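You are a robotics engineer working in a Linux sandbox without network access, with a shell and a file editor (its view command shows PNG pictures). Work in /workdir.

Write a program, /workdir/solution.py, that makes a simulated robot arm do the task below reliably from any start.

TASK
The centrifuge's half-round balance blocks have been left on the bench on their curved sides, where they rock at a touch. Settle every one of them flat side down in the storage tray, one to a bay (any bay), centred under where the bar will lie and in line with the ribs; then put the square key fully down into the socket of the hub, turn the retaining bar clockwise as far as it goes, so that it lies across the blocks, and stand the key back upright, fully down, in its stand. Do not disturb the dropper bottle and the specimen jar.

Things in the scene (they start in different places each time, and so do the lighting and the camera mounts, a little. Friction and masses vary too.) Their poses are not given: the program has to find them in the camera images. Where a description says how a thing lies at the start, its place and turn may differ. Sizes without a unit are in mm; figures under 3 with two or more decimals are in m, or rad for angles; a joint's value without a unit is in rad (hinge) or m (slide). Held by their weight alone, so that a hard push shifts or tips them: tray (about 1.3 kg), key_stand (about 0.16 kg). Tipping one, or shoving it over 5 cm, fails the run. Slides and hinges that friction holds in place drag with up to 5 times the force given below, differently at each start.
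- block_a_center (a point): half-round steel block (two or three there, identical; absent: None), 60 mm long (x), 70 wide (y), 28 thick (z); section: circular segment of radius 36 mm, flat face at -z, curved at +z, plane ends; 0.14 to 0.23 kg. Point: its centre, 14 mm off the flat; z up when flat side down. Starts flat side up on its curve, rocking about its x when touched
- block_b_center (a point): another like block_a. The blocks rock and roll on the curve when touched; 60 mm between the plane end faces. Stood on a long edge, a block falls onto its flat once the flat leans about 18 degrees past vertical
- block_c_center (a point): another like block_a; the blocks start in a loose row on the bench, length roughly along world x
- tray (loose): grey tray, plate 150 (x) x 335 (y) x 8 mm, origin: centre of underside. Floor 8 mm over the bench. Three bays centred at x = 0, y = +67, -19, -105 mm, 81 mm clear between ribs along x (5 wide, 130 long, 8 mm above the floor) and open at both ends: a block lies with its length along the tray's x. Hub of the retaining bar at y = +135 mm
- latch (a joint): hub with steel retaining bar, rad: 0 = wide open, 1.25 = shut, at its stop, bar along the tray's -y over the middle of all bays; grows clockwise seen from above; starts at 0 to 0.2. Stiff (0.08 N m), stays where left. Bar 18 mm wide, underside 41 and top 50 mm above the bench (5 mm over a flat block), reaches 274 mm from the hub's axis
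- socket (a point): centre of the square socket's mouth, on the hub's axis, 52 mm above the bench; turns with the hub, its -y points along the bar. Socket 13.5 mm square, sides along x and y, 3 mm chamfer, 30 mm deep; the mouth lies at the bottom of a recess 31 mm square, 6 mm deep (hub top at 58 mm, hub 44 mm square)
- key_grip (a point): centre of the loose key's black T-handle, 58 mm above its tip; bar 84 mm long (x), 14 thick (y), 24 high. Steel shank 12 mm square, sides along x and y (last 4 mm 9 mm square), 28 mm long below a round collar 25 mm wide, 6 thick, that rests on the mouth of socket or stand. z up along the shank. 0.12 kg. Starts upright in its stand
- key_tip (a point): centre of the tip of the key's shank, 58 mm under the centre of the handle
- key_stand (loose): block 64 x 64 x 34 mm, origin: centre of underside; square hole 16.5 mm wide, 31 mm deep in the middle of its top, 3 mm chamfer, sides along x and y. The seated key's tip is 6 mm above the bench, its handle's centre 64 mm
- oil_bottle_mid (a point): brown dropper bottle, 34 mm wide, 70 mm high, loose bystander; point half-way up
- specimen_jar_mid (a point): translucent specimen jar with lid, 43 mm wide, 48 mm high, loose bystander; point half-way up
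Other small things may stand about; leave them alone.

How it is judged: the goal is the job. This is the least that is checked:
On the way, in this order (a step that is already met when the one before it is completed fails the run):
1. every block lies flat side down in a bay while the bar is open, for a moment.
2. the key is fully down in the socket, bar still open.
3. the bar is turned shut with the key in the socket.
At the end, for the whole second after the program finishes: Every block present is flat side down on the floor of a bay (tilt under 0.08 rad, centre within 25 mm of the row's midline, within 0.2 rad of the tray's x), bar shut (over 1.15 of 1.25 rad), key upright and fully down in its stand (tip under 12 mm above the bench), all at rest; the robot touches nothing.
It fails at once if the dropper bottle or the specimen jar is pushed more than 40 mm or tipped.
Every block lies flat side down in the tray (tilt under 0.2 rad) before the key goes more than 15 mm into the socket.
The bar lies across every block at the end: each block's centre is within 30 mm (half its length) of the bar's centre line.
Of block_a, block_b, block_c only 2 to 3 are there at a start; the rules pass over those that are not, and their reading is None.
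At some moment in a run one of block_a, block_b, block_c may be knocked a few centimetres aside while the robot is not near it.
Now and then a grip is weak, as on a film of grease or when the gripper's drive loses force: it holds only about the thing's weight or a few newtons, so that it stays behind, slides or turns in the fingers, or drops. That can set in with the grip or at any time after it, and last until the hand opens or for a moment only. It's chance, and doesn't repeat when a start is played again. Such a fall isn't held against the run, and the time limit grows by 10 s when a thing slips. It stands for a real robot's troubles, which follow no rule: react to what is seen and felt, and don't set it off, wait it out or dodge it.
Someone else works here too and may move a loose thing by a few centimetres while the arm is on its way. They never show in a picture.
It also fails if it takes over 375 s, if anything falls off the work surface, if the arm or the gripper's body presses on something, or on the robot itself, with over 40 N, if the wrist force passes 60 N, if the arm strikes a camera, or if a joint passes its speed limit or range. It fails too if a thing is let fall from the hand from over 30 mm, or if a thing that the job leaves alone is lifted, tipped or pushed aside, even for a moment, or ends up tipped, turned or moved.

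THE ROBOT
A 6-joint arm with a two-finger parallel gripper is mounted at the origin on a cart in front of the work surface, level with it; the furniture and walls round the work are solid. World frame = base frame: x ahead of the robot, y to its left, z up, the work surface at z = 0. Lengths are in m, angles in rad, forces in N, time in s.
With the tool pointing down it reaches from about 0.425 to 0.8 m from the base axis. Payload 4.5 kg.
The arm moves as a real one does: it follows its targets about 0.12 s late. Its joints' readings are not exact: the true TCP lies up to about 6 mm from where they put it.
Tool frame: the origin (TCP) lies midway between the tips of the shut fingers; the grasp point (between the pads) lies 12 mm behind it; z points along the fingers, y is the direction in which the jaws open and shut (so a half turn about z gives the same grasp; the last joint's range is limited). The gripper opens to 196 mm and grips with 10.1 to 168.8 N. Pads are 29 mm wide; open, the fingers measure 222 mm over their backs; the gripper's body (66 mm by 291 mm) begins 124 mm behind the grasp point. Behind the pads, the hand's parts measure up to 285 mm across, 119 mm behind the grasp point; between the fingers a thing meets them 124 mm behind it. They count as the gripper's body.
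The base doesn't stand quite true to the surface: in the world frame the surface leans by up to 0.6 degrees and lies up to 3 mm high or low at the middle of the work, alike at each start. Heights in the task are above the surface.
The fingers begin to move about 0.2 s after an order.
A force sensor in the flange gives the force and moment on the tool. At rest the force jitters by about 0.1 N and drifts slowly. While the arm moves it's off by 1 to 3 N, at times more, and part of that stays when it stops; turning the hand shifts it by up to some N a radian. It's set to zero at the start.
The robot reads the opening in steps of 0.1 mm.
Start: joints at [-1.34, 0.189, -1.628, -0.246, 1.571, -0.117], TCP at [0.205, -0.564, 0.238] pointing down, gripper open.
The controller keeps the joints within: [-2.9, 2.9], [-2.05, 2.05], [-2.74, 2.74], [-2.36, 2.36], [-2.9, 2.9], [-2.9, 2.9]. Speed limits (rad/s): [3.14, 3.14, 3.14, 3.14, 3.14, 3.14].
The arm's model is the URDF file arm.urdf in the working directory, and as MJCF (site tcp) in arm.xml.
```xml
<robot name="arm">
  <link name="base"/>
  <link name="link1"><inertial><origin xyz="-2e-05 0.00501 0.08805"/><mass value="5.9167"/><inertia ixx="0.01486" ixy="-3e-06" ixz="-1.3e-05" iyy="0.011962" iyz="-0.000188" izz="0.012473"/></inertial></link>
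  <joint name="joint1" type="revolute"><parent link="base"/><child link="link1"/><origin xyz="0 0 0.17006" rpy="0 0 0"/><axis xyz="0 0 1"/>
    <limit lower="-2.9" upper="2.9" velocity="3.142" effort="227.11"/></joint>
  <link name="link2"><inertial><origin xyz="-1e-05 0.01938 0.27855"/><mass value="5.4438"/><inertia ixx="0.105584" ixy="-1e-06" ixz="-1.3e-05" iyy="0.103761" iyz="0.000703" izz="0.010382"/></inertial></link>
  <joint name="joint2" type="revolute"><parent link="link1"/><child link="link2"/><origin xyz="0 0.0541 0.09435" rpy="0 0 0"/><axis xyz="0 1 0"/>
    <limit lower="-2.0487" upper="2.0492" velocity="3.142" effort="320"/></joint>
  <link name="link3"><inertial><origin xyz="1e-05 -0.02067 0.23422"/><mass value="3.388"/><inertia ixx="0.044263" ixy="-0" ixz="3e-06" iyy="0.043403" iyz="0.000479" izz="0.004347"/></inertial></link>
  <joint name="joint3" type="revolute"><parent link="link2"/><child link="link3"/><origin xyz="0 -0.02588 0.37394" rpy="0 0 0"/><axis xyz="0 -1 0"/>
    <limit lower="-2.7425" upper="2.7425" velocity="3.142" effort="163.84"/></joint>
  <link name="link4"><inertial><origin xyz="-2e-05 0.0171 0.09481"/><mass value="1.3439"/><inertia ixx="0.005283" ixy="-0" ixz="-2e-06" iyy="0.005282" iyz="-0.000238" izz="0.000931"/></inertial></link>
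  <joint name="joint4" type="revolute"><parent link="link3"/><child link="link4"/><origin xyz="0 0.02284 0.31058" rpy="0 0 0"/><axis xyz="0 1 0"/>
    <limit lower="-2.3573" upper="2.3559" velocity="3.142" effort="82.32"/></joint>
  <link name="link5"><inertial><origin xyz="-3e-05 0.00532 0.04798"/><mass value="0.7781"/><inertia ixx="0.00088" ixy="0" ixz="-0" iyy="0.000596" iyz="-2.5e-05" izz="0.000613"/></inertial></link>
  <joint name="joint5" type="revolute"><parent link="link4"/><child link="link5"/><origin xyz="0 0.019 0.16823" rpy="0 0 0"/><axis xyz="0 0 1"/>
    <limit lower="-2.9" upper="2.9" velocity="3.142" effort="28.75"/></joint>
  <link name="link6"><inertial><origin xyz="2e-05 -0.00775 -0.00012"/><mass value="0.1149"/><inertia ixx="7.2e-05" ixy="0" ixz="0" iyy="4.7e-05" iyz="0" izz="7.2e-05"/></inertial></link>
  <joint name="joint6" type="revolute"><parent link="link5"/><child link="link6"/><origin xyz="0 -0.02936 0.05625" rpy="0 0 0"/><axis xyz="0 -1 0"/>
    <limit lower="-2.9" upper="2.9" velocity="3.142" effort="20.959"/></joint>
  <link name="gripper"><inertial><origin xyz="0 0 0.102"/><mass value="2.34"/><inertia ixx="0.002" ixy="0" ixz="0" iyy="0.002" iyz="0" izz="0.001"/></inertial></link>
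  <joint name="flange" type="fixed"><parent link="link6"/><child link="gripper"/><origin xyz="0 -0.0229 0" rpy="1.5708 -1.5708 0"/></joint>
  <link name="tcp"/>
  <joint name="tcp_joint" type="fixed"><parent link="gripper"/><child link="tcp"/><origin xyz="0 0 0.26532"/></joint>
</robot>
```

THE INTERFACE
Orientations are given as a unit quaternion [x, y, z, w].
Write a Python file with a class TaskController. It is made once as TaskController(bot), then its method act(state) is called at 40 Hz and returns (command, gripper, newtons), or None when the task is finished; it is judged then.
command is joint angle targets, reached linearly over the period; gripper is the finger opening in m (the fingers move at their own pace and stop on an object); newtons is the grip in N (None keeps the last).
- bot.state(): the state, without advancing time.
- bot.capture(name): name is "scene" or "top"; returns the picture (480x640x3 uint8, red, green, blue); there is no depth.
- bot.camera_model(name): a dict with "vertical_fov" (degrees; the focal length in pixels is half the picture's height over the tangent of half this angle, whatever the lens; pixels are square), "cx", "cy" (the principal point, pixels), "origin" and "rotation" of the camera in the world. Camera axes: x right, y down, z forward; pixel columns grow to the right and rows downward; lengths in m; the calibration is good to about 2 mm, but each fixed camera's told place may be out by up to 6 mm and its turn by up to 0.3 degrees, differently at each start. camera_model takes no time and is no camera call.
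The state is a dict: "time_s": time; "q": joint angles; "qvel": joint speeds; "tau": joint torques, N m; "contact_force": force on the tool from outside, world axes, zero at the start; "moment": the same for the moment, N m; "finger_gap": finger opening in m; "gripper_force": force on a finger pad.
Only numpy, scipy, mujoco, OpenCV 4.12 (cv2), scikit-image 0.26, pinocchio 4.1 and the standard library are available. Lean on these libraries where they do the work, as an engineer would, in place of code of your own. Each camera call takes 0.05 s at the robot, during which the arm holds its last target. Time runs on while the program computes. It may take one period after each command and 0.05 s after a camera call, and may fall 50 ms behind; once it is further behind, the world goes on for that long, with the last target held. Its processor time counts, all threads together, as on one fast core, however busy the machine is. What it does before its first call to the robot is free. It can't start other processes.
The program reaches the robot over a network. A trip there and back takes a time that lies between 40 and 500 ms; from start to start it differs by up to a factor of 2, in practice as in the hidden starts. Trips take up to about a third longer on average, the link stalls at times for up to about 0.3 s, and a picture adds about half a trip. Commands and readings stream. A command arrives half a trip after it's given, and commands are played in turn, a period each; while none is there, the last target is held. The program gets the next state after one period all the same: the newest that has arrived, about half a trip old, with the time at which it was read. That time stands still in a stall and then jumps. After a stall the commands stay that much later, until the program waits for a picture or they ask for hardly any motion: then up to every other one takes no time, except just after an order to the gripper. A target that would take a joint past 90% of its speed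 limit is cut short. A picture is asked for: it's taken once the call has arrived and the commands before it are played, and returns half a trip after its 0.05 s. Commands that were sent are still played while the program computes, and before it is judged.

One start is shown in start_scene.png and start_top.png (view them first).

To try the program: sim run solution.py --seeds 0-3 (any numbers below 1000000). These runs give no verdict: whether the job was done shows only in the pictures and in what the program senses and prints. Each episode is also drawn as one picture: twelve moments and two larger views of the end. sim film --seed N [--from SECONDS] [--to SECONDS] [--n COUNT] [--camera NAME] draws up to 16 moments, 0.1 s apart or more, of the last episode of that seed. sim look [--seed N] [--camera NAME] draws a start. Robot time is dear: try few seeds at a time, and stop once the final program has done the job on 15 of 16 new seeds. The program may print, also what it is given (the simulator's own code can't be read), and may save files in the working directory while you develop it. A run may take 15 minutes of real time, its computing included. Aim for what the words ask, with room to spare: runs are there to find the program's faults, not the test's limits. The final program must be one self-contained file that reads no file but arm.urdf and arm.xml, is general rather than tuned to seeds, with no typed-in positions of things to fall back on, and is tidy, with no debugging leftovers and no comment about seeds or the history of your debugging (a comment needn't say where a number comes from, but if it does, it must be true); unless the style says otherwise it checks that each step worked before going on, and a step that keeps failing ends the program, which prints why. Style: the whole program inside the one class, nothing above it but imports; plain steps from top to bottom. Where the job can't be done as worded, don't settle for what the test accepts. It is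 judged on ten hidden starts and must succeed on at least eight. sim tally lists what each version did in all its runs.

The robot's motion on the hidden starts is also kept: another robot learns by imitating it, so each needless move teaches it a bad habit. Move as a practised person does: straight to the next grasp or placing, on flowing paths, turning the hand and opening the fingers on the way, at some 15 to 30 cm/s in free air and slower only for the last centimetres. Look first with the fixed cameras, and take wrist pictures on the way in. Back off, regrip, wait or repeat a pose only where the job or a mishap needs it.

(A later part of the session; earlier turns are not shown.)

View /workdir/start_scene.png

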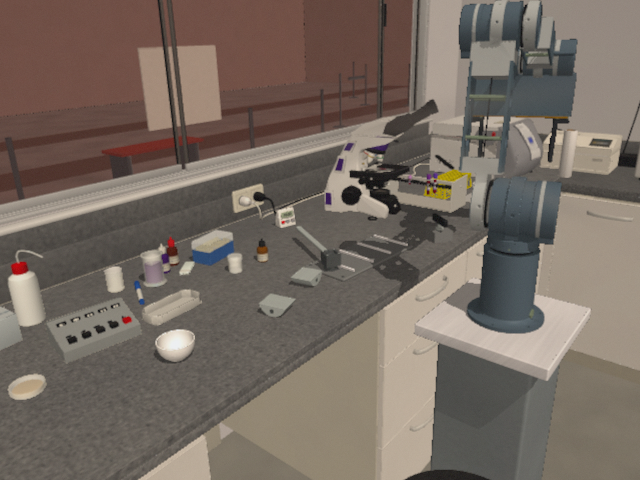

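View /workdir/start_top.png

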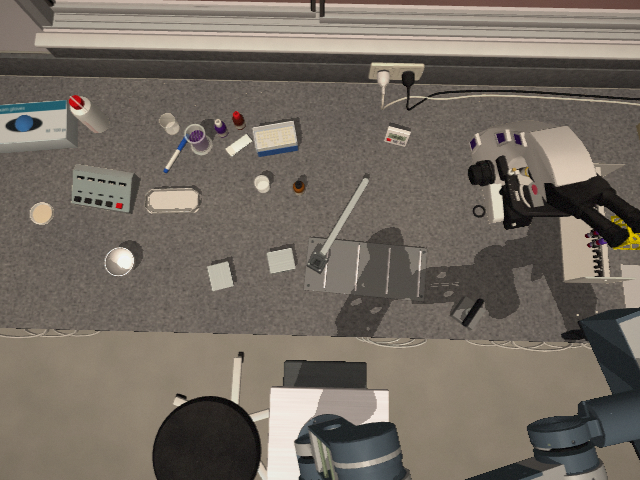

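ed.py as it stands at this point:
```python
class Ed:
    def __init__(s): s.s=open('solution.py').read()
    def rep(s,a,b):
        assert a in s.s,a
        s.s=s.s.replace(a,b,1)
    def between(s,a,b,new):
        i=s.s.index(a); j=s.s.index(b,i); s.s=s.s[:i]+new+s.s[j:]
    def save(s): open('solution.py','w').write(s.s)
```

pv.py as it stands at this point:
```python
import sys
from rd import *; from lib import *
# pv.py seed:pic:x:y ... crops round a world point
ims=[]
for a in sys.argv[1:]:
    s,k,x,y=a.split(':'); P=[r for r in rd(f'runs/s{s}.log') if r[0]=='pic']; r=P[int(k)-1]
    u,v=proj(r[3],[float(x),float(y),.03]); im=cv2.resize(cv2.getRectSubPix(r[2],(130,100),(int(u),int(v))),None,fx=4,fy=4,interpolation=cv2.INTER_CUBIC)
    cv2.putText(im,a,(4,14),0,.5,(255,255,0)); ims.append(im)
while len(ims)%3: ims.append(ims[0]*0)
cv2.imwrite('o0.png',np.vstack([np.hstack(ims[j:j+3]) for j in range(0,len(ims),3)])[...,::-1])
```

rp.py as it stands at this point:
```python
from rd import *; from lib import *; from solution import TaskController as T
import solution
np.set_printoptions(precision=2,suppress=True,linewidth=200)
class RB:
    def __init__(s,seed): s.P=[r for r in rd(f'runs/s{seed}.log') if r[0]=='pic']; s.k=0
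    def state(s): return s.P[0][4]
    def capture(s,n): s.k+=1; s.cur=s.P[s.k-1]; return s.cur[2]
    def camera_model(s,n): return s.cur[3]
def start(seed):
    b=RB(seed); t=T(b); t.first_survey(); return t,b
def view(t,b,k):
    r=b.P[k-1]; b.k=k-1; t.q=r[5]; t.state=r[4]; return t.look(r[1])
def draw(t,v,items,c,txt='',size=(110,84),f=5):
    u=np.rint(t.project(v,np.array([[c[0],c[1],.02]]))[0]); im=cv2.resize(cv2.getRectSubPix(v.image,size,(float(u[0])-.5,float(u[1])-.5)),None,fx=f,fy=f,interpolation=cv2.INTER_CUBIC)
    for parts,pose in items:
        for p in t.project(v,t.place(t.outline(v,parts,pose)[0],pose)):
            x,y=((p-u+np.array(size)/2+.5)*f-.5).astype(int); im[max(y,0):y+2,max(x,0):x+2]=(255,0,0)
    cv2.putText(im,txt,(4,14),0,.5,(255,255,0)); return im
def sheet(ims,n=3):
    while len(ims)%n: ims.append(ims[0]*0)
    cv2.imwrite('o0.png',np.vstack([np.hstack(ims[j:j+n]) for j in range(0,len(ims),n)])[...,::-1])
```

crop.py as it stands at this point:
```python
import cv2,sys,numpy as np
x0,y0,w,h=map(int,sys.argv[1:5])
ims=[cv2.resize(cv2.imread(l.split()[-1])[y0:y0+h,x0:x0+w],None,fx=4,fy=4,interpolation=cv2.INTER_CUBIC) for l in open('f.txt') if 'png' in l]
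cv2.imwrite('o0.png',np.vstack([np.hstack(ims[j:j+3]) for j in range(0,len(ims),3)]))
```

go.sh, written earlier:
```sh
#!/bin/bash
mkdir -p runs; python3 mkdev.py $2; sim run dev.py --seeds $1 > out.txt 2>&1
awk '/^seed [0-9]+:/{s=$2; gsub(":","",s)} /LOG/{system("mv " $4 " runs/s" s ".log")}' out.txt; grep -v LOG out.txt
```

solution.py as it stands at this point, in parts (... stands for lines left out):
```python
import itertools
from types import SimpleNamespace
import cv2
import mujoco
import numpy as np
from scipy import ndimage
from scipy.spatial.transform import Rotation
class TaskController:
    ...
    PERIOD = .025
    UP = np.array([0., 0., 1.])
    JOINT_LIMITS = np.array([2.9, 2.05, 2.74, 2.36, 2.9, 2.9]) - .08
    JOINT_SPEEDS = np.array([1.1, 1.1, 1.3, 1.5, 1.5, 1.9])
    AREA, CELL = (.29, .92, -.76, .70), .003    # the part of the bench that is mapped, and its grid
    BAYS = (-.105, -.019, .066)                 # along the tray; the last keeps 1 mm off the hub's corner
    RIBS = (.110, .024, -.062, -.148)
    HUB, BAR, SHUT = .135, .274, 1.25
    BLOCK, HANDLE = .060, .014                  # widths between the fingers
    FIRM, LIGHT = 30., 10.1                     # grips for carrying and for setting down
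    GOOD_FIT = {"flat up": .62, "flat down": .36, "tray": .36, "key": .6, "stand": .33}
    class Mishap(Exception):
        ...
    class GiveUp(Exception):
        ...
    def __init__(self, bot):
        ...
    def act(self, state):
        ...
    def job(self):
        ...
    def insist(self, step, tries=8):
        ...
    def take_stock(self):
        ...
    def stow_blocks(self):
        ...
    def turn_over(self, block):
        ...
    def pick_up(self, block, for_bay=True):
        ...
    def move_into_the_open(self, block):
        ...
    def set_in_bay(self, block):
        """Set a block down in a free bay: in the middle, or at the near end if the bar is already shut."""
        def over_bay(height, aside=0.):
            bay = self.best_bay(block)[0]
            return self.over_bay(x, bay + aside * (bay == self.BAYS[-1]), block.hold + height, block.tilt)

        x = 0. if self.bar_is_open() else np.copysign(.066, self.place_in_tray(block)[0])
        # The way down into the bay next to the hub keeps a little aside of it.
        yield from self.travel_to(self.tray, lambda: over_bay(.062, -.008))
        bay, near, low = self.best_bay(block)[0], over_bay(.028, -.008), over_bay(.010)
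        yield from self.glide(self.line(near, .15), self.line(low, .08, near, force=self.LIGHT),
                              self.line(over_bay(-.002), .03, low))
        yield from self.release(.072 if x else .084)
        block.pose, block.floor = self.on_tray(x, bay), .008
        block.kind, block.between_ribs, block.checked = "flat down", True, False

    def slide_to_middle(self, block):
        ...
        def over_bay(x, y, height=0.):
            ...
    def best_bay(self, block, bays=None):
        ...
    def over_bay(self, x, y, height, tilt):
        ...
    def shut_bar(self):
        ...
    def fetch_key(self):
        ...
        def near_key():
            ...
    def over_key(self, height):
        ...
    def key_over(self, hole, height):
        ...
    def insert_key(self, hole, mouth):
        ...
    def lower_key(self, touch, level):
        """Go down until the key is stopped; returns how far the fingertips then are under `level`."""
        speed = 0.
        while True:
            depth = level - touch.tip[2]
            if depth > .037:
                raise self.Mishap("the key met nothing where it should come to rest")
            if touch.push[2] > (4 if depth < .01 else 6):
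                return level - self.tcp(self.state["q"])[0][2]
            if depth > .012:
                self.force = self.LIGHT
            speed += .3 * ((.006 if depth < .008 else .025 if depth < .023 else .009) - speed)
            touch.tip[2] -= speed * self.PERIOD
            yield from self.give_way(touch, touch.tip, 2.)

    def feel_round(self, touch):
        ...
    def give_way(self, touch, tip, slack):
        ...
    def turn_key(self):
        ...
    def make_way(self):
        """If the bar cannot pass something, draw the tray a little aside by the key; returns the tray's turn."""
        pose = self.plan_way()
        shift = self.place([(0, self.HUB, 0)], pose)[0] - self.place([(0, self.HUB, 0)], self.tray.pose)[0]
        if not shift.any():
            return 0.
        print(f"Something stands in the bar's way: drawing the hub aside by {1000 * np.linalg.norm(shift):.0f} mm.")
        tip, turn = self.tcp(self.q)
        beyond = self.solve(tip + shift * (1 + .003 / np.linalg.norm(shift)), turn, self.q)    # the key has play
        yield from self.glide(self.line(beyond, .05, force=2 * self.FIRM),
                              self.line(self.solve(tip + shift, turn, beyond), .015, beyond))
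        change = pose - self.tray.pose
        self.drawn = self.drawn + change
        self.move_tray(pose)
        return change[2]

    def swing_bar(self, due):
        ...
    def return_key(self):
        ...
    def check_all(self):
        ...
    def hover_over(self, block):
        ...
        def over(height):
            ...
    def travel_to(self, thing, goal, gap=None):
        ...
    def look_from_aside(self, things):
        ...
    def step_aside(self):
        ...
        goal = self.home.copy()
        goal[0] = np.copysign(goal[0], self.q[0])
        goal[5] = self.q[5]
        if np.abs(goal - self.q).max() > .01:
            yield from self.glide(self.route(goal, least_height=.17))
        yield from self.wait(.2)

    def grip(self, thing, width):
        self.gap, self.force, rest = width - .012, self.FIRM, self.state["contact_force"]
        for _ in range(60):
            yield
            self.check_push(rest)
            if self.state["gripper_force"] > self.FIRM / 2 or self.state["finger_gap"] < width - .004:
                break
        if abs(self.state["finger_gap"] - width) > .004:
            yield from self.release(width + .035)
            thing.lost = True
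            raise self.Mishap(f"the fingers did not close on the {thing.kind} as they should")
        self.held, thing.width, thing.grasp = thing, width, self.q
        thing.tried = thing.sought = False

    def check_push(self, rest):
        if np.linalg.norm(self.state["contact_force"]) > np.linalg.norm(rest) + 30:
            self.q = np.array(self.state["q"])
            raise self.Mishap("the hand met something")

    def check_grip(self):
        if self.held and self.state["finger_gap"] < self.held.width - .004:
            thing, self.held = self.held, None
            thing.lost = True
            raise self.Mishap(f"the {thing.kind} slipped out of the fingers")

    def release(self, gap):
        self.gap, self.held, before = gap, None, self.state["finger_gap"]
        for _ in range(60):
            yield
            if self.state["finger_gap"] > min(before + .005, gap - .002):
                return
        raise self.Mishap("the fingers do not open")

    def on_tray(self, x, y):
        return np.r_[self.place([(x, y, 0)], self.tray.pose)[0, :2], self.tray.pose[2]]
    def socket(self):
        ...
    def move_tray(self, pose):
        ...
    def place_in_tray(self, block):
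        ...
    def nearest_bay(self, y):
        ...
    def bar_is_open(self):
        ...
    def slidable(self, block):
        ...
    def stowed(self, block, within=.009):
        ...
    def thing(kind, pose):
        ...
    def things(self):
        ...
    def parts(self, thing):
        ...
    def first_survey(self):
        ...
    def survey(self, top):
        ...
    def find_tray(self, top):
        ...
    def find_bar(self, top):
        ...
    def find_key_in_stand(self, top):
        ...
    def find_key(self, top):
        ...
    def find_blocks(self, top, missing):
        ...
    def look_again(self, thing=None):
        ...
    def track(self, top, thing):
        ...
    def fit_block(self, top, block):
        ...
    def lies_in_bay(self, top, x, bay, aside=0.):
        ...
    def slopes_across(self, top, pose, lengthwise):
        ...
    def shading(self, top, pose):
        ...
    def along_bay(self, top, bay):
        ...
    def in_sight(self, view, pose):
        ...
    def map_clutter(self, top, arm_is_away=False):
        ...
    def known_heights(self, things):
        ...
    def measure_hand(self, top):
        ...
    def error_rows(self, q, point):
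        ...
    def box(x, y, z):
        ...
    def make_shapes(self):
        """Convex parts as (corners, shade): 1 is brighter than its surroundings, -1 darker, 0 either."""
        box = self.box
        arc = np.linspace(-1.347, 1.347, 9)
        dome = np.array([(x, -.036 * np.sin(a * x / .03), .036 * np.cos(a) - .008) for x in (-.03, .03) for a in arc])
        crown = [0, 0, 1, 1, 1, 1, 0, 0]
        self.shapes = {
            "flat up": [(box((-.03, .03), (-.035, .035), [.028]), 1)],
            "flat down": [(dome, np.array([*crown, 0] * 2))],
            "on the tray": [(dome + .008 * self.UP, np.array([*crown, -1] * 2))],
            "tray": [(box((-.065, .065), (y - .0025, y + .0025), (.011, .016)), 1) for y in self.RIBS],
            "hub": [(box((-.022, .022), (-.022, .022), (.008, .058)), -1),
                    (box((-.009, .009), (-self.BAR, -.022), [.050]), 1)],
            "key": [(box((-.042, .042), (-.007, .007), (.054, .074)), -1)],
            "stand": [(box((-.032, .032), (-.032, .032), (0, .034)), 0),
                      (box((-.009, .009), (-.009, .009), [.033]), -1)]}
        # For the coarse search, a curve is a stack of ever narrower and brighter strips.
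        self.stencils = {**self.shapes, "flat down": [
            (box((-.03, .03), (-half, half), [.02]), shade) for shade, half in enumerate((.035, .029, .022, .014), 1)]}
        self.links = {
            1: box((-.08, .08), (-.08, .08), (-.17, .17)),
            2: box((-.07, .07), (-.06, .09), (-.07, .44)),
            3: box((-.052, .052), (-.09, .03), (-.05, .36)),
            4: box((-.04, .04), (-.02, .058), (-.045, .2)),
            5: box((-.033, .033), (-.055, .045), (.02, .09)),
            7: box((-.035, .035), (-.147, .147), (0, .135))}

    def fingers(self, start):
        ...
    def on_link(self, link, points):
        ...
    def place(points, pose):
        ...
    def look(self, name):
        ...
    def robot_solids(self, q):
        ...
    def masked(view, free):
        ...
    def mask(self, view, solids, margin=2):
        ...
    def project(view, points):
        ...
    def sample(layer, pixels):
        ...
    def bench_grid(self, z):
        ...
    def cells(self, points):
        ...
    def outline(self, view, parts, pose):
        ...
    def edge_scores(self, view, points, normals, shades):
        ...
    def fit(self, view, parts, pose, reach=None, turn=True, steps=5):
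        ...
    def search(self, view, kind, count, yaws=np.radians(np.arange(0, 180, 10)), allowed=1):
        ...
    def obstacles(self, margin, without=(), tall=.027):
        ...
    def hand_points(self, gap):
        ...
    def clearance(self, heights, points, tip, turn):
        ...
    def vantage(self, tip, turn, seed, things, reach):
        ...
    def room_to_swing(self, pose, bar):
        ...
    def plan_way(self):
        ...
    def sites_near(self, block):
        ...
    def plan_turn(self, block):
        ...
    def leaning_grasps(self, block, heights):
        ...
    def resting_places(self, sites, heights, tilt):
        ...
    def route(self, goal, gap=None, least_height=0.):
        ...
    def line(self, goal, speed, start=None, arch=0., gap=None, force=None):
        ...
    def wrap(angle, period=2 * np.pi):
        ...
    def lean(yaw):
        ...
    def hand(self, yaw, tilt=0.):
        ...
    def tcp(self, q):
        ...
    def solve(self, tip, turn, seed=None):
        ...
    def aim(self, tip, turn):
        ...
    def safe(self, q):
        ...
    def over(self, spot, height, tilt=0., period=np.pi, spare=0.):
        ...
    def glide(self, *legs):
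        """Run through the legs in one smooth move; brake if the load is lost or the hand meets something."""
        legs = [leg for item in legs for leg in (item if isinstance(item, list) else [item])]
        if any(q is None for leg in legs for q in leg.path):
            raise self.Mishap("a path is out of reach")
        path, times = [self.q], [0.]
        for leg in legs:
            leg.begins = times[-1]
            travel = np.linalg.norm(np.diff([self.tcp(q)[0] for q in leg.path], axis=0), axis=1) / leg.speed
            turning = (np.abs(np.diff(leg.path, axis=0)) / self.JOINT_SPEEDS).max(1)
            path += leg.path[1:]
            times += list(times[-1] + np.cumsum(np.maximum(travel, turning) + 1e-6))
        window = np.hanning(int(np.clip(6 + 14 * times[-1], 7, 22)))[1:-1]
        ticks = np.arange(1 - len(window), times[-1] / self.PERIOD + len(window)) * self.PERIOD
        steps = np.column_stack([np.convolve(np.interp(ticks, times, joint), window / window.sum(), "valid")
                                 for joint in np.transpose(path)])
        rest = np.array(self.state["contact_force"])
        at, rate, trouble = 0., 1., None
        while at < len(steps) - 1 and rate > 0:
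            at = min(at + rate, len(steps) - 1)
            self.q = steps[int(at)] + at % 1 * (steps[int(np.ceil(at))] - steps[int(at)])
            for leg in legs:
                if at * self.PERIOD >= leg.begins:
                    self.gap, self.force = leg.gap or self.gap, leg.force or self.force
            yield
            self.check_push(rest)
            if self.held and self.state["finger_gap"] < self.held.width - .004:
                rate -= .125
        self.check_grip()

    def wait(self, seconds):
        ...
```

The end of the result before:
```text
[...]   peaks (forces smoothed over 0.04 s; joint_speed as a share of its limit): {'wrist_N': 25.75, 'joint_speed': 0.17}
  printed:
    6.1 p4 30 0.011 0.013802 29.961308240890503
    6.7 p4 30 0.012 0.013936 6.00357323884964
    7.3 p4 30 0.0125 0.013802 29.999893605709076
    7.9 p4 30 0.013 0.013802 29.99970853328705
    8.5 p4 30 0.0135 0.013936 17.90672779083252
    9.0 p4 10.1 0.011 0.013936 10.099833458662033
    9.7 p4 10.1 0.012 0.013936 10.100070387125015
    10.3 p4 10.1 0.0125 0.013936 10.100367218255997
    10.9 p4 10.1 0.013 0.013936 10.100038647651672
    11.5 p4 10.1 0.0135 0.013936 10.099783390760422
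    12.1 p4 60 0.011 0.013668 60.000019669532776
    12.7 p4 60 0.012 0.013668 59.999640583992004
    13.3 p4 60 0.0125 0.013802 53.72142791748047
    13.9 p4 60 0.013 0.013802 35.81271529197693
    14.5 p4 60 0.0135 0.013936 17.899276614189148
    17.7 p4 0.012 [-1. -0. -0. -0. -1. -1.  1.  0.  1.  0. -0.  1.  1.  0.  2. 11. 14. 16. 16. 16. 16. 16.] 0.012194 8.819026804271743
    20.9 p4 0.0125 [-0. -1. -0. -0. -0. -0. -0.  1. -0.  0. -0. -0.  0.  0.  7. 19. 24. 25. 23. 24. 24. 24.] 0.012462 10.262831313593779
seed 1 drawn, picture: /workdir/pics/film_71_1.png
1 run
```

```bash
cd /workdir && cat > p1.py <<'E'
from ed import *
e=Ed()
e.between("    def grip(self","    def release(",'''    def grip(self, thing, width):
        """Shut the fingers to just under a thing's width, so that they cannot close over it if it slips."""
        self.gap, self.force, rest = width - .0013, self.FIRM, np.linalg.norm(self.state["contact_force"])
        for _ in range(60):
            yield
            self.check_push(rest)
            if self.state["gripper_force"] > self.FIRM / 2 or self.is_empty(width):
                break
        if self.is_empty(width) or self.state["finger_gap"] > width + .004:
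            yield from self.release(width + .035)
            thing.lost = True
            raise self.Mishap(f"the fingers did not close on the {thing.kind} as they should")
        self.held, thing.width, thing.grasp = thing, width, self.q
        thing.tried = thing.sought = False

    def is_empty(self, width):
        return self.state["finger_gap"] < width - .0009

    def check_grip(self):
        if self.held and self.is_empty(self.held.width):
            thing, self.held = self.held, None
            thing.lost = True
            raise self.Mishap(f"the {thing.kind} slipped out of the fingers")

    def check_push(self, rest):
        if np.linalg.norm(self.state["contact_force"]) > rest + 30:
            self.q = np.array(self.state["q"])
            raise self.Mishap("the hand met something")

''')
e.rep('''        rest = np.array(self.state["contact_force"])
        at, rate, trouble = 0., 1., None
''','''        at, rate, rest = 0., 1., np.inf
''')
e.rep('''                if at * self.PERIOD >= leg.begins:
                    self.gap, self.force = leg.gap or self.gap, leg.force or self.force
            yield
            self.check_push(rest)
            if self.held and self.state["finger_gap"] < self.held.width - .004:
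''','''                if leg.gap and at * self.PERIOD >= leg.begins:
                    self.gap = leg.gap
                if leg.force and (at - len(window) / 2) * self.PERIOD >= leg.begins:    # when the leg truly begins
                    self.force = leg.force
            yield
            rest = min(rest, np.linalg.norm(self.state["contact_force"]))
            if at * self.PERIOD > .8:    # until then the readings belong to the move before
                self.check_push(rest)
            if self.held and self.is_empty(self.held.width):
''')
e.rep('''over_bay(.028, -.008), over_bay(.010)
        yield from self.glide(self.line(near, .15), self.line(low, .08, near, force=self.LIGHT),
                              self.line(over_bay(-.002), .03, low))''','''over_bay(.028, -.008), over_bay(.013)
        yield from self.glide(self.line(near, .12), self.line(low, .07, near),
                              self.line(over_bay(-.002), .03, low, force=self.LIGHT))''')
e.rep('''            if depth > .012:
                self.force = self.LIGHT
            speed += .3 * ((.006 if depth < .008 else .025 if depth < .023 else .009) - speed)
''','''            if depth > .019:
                self.force = self.LIGHT
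            speed += .3 * (np.interp(depth, (.007, .016, .022, .025), (.006, .018, .025, .009)) - speed)
''')
e.rep("force=2 * self.FIRM","force=1.5 * self.FIRM")
e.save()
E
python3 p1.py; cat > x4.py <<'E'

class TaskController(TaskController):
    def fit(s,v,parts,pose,reach=None,turn=True,steps=5):
        r=Base.fit(s,v,parts,pose,reach,turn,steps)
        if v.origin[2]<1.2 and s.state['time_s']>1: print('scene',(r[0]-pose)*1e3,'%.2f %.2f'%r[1:])
        return r
    def lower_key(s,t,l):
        d=yield from Base.lower_key(s,t,l); print('depth %.1f'%(d*1e3),t.tip*1e3); return d
E
./go.sh 103 x4.py
```

```text
seed 103: ran (63.23 s, 0.76 s of it while the program computed)
  peaks (forces smoothed over 0.04 s; joint_speed as a share of its limit): {'wrist_N': 19.37, 'joint_speed': 0.6}; upsets: ['tray was moved 18 mm at 3.0 s', 'block_c knocked at 23.4 s']
  printed:
    34.5 p11 scene [0. 0. 0.] 0.00 0.00
    34.5 p11 scene [0. 0. 0.] 0.00 0.00
    34.5 p11 shut_bar: the key is not seen where it was
    37.0 p14 scene [0. 0. 0.] 0.00 0.00
    37.0 p14 scene [0. 0. 0.] 0.00 0.00
    41.0 p16 scene [-1.      1.25   -3.0645] 0.40 0.84
    41.0 p16 scene [-1.      1.25   -3.0645] 0.40 0.84
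    43.6 p16 depth 2.9 [477.3915 -52.0134  98.95  ]
    48.9 p16 depth 26.7 [475.2725 -52.6929  72.7035]
    54.6 p18 scene [   0.        1.25   -127.0582] 0.60 0.39
    54.6 p18 scene [   0.4527    0.9695 -154.6796] 0.59 0.41
    59.9 p18 depth 30.8 [ 356.5617 -330.8844   53.0078]
    61.5 p19 Done: the blocks are under the bar and the key is in its stand.
seed 103 drawn, picture: /workdir/pics/film_72_103.png
1 run
```

```bash
cd /workdir && python3 pv.py 103:10:0.36:-0.33 103:11:0.36:-0.33 103:18:0.36:-0.33 103:9:0.36:-0.33 103:8:0.36:-0.33 103:2:0.36:-0.33
```

View /workdir/o0.png

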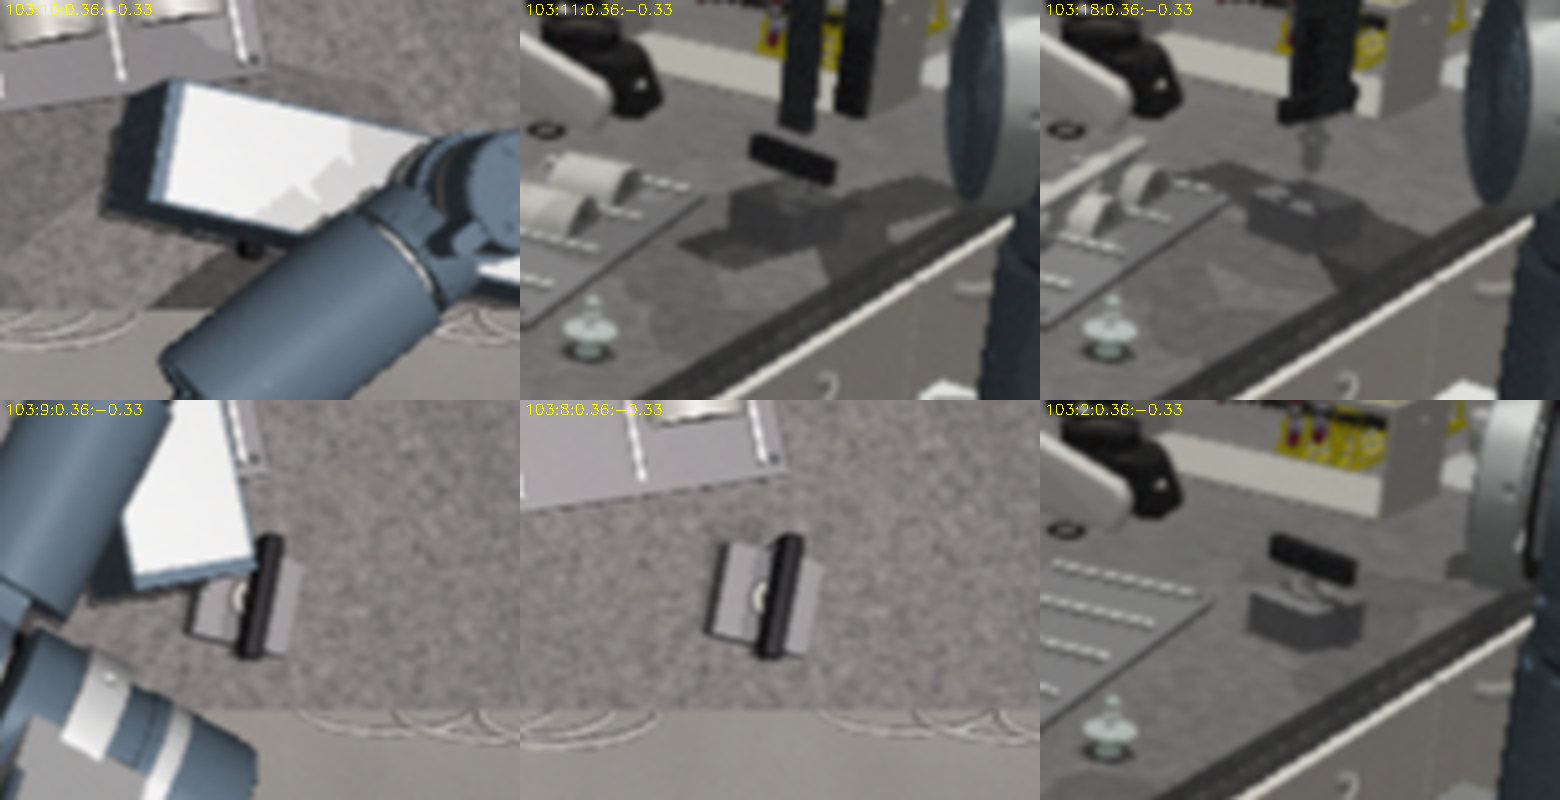

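```bash
cd /workdir && cat > p1.py <<'E'
from ed import *
e=Ed()
e.rep('''        self.links = {
            1: box((-.08, .08), (-.08, .08), (-.17, .17)),
            2: box((-.07, .07), (-.06, .09), (-.07, .44)),
''','''        ring = [(.07 * np.cos(a), .07 * np.sin(a)) for a in np.arange(12) * np.pi / 6]
        self.links = {
            1: np.array([(x, y, z) for x, y in ring for z in (-.17, .17)]),
            2: np.array([(x, y, z + joint) for x, z in ring for y in (-.06, .09) for joint in (0, .374)]),
''')
e.save()
E
python3 p1.py; cat > t12.py <<'E'
from rp import *
ims=[]
for s,k in ((103,11),(11,10),(103,10)):
    t,b=start(s); v=view(t,b,k); print(t.fit(v,t.parts(t.key),t.key.pose+t.key.bias,(.045,.045))[1:])
    ims.append((v.image*(.55+.45*v.free[...,None])).astype(np.uint8))
sheet(ims)
E
python3 t12.py
```

View /workdir/o0.png

```text
(np.float64(0.8283138153668035), np.float64(0.5))
(np.float64(0.7705933611777063), np.float64(0.2826086956521739))
(0.0, 0.0)
```

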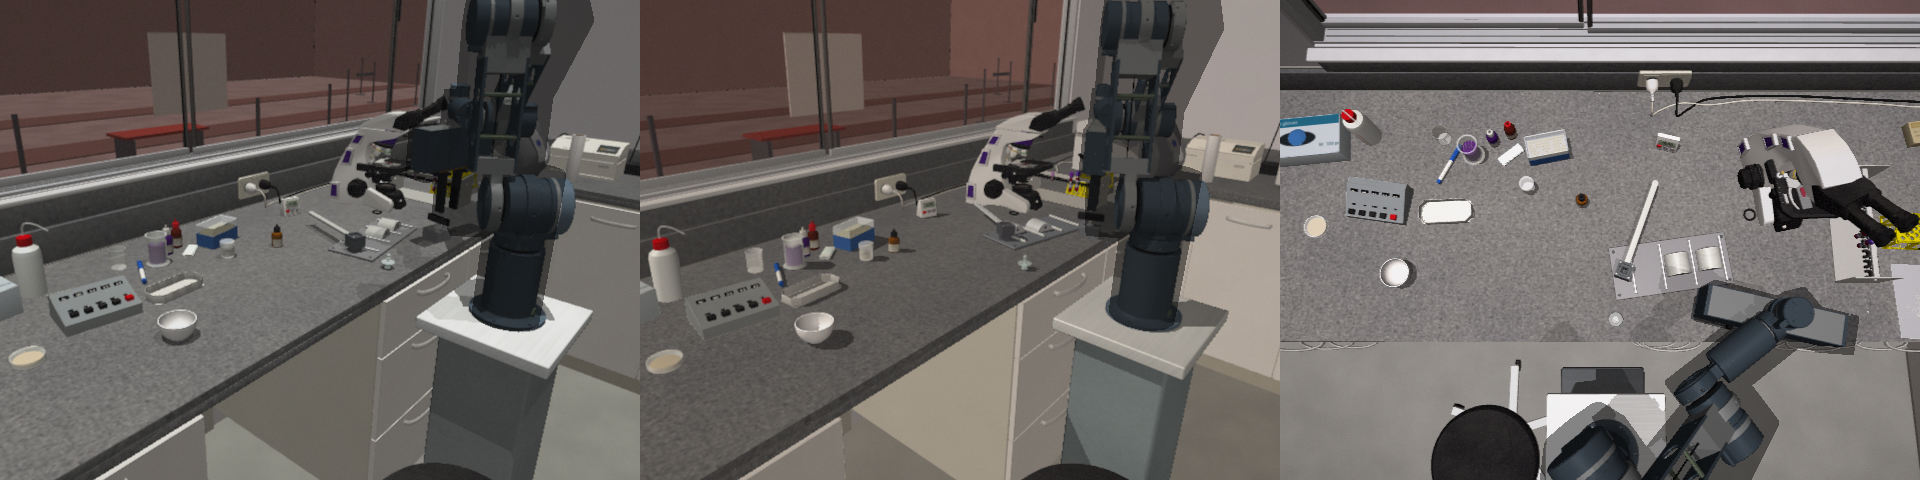

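```bash
cd /workdir && sim run solution.py --seeds 200-203
```

```text
seed 200: ran (85.52 s, 0.73 s of it while the program computed)
  peaks (forces smoothed over 0.04 s; joint_speed as a share of its limit): {'wrist_N': 21.26, 'joint_speed': 0.6}
  printed:
    stow_blocks: the block did not fall onto its flat
    Done: the blocks are under the bar and the key is in its stand.
seed 201: ran (64.96 s, 0.77 s of it while the program computed)
  peaks (forces smoothed over 0.04 s; joint_speed as a share of its limit): {'wrist_N': 19.44, 'joint_speed': 0.6}; upsets: ['block_c knocked at 18.9 s']
  printed:
    Done: the blocks are under the bar and the key is in its stand.
seed 202: stopped at 30.48 s: the force at the wrist passed 60 N (30.48 s, 0.77 s of it while the program computed)
  peaks (forces smoothed over 0.04 s; joint_speed as a share of its limit): {'wrist_N': 62.2, 'joint_speed': 0.58}
  printed:
    stow_blocks: the flat up slipped out of the fingers
    stow_blocks: the hand met something
seed 203: ran (79.59 s, 0.78 s of it while the program computed)
  peaks (forces smoothed over 0.04 s; joint_speed as a share of its limit): {'wrist_N': 20.91, 'joint_speed': 0.57}; upsets: ['tray was moved 23 mm at 14.2 s', 'block_c knocked at 14.7 s']
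  printed:
    Done: the blocks are under the bar and the key is in its stand.
seed 200 drawn, picture: /workdir/pics/film_76_200.png
seed 201 drawn, picture: /workdir/pics/film_76_201.png
seed 202 drawn, picture: /workdir/pics/film_76_202.png
seed 203 drawn, picture: /workdir/pics/film_76_203.png
4 run
```

```bash
cd /workdir && sim film --seed 202 --from 22 --to 30.4 --n 16 --camera scene; cp pics/$(ls -t pics | head -1) o1.png; for t in 28.8 29.3 29.7 30.0 30.2 30.4; do sim film --seed 202 --from $t --to $t --n 1 --camera scene; done > f.txt; python3 crop.py 170 190 150 110
```

View /workdir/o1.png

View /workdir/o0.png

```text
picture: /workdir/pics/part_11_202.png
```

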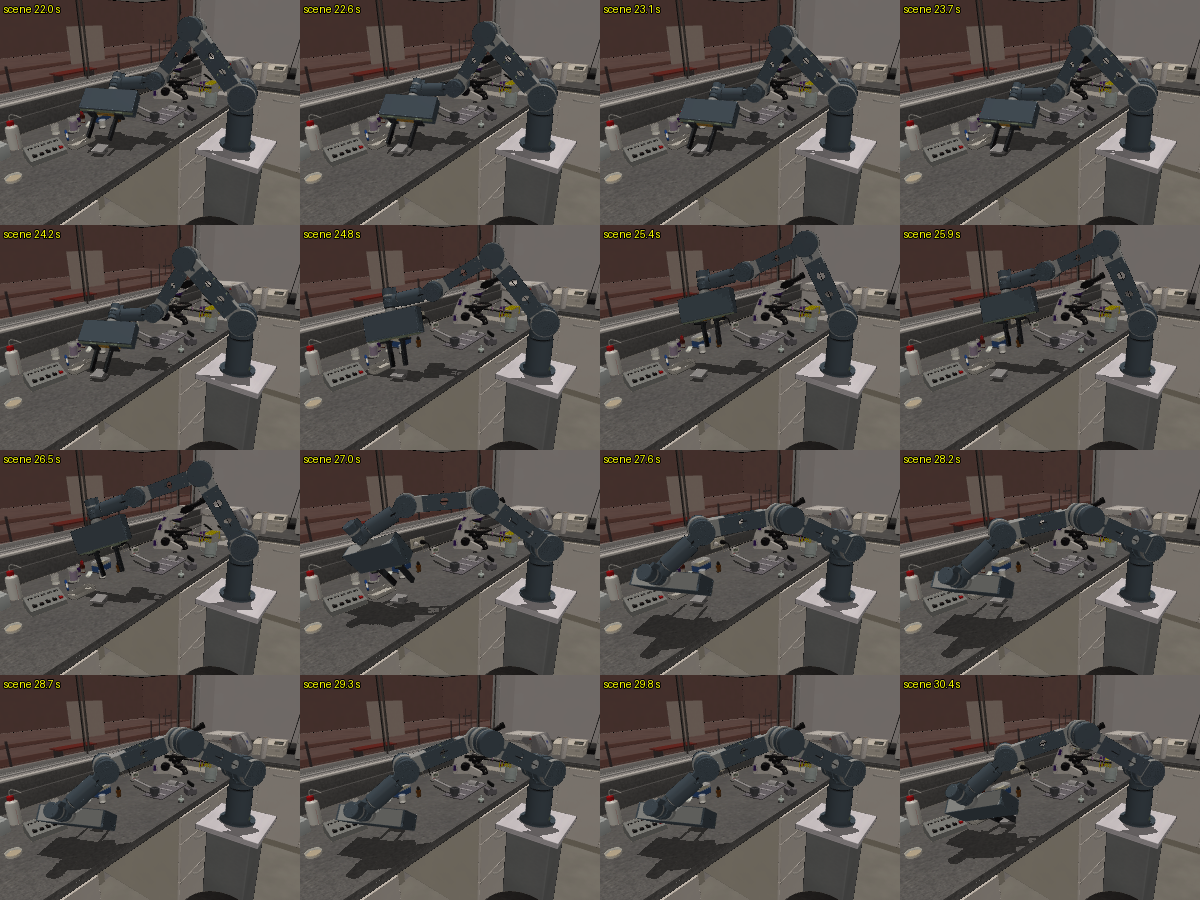

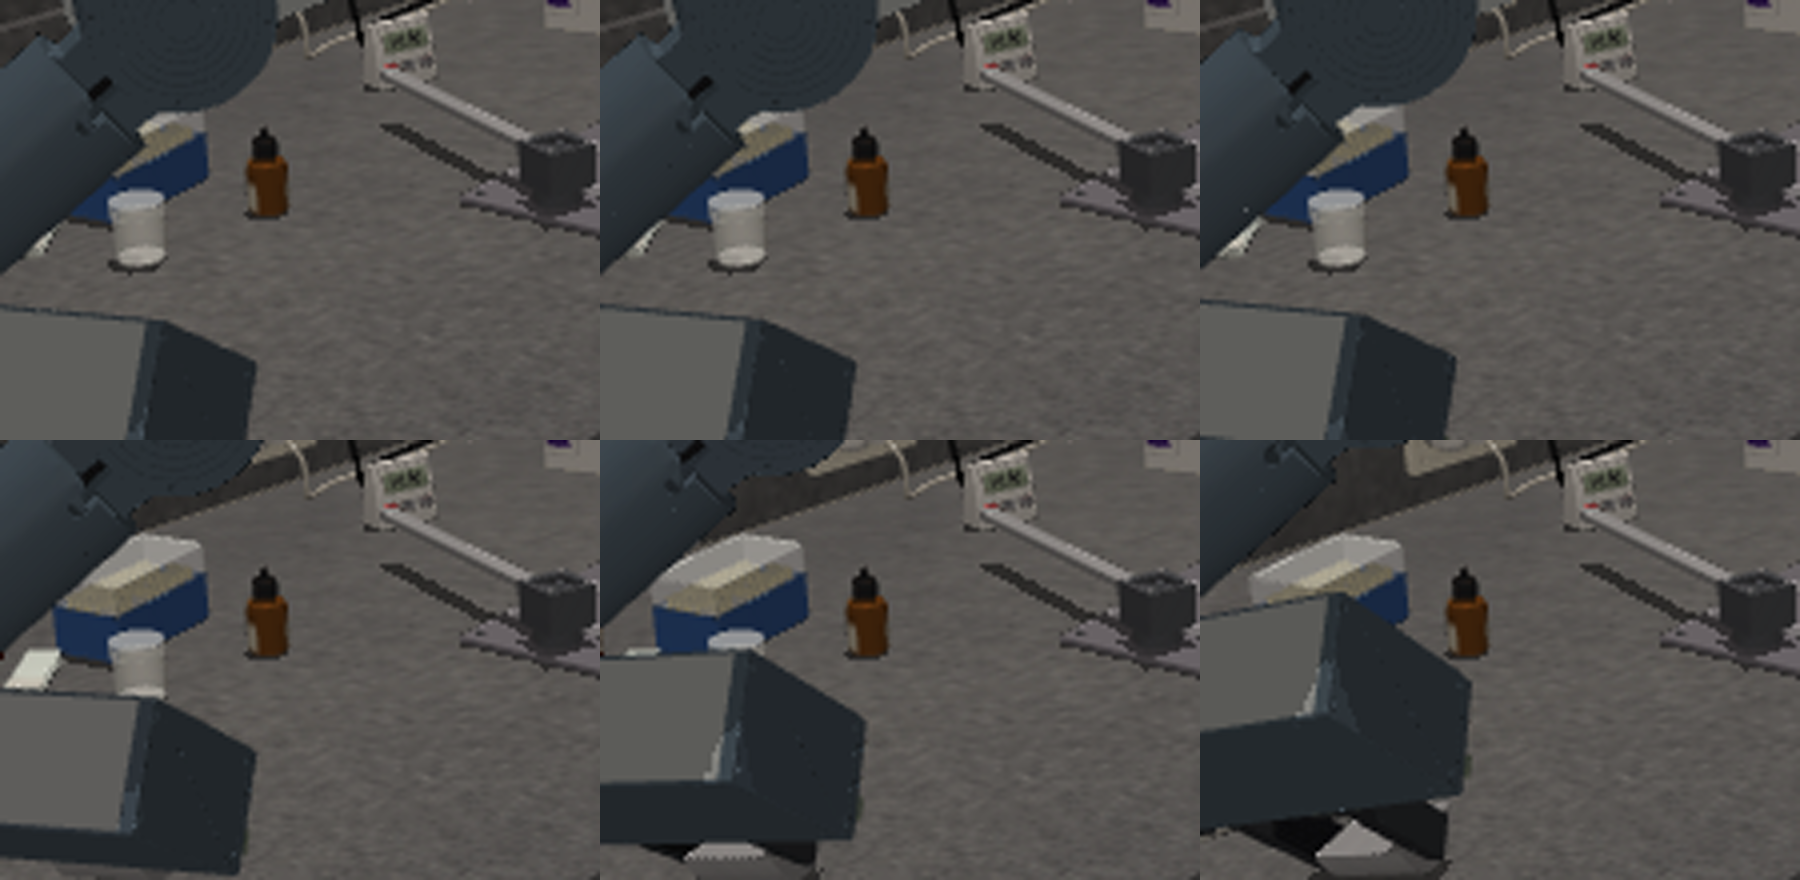

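```bash
cd /workdir && for t in 26.0 29.3 29.8 30.1 30.3 30.47; do sim film --seed 202 --from $t --to $t --n 1 --camera top; done > f.txt; python3 crop.py 40 130 150 150; cp o0.png o1.png; for t in 29.9 30.1 30.2 30.3 30.4 30.47; do sim film --seed 202 --from $t --to $t --n 1 --camera scene; done > f.txt; python3 crop.py 80 230 150 110
```

View /workdir/o1.png

View /workdir/o0.png

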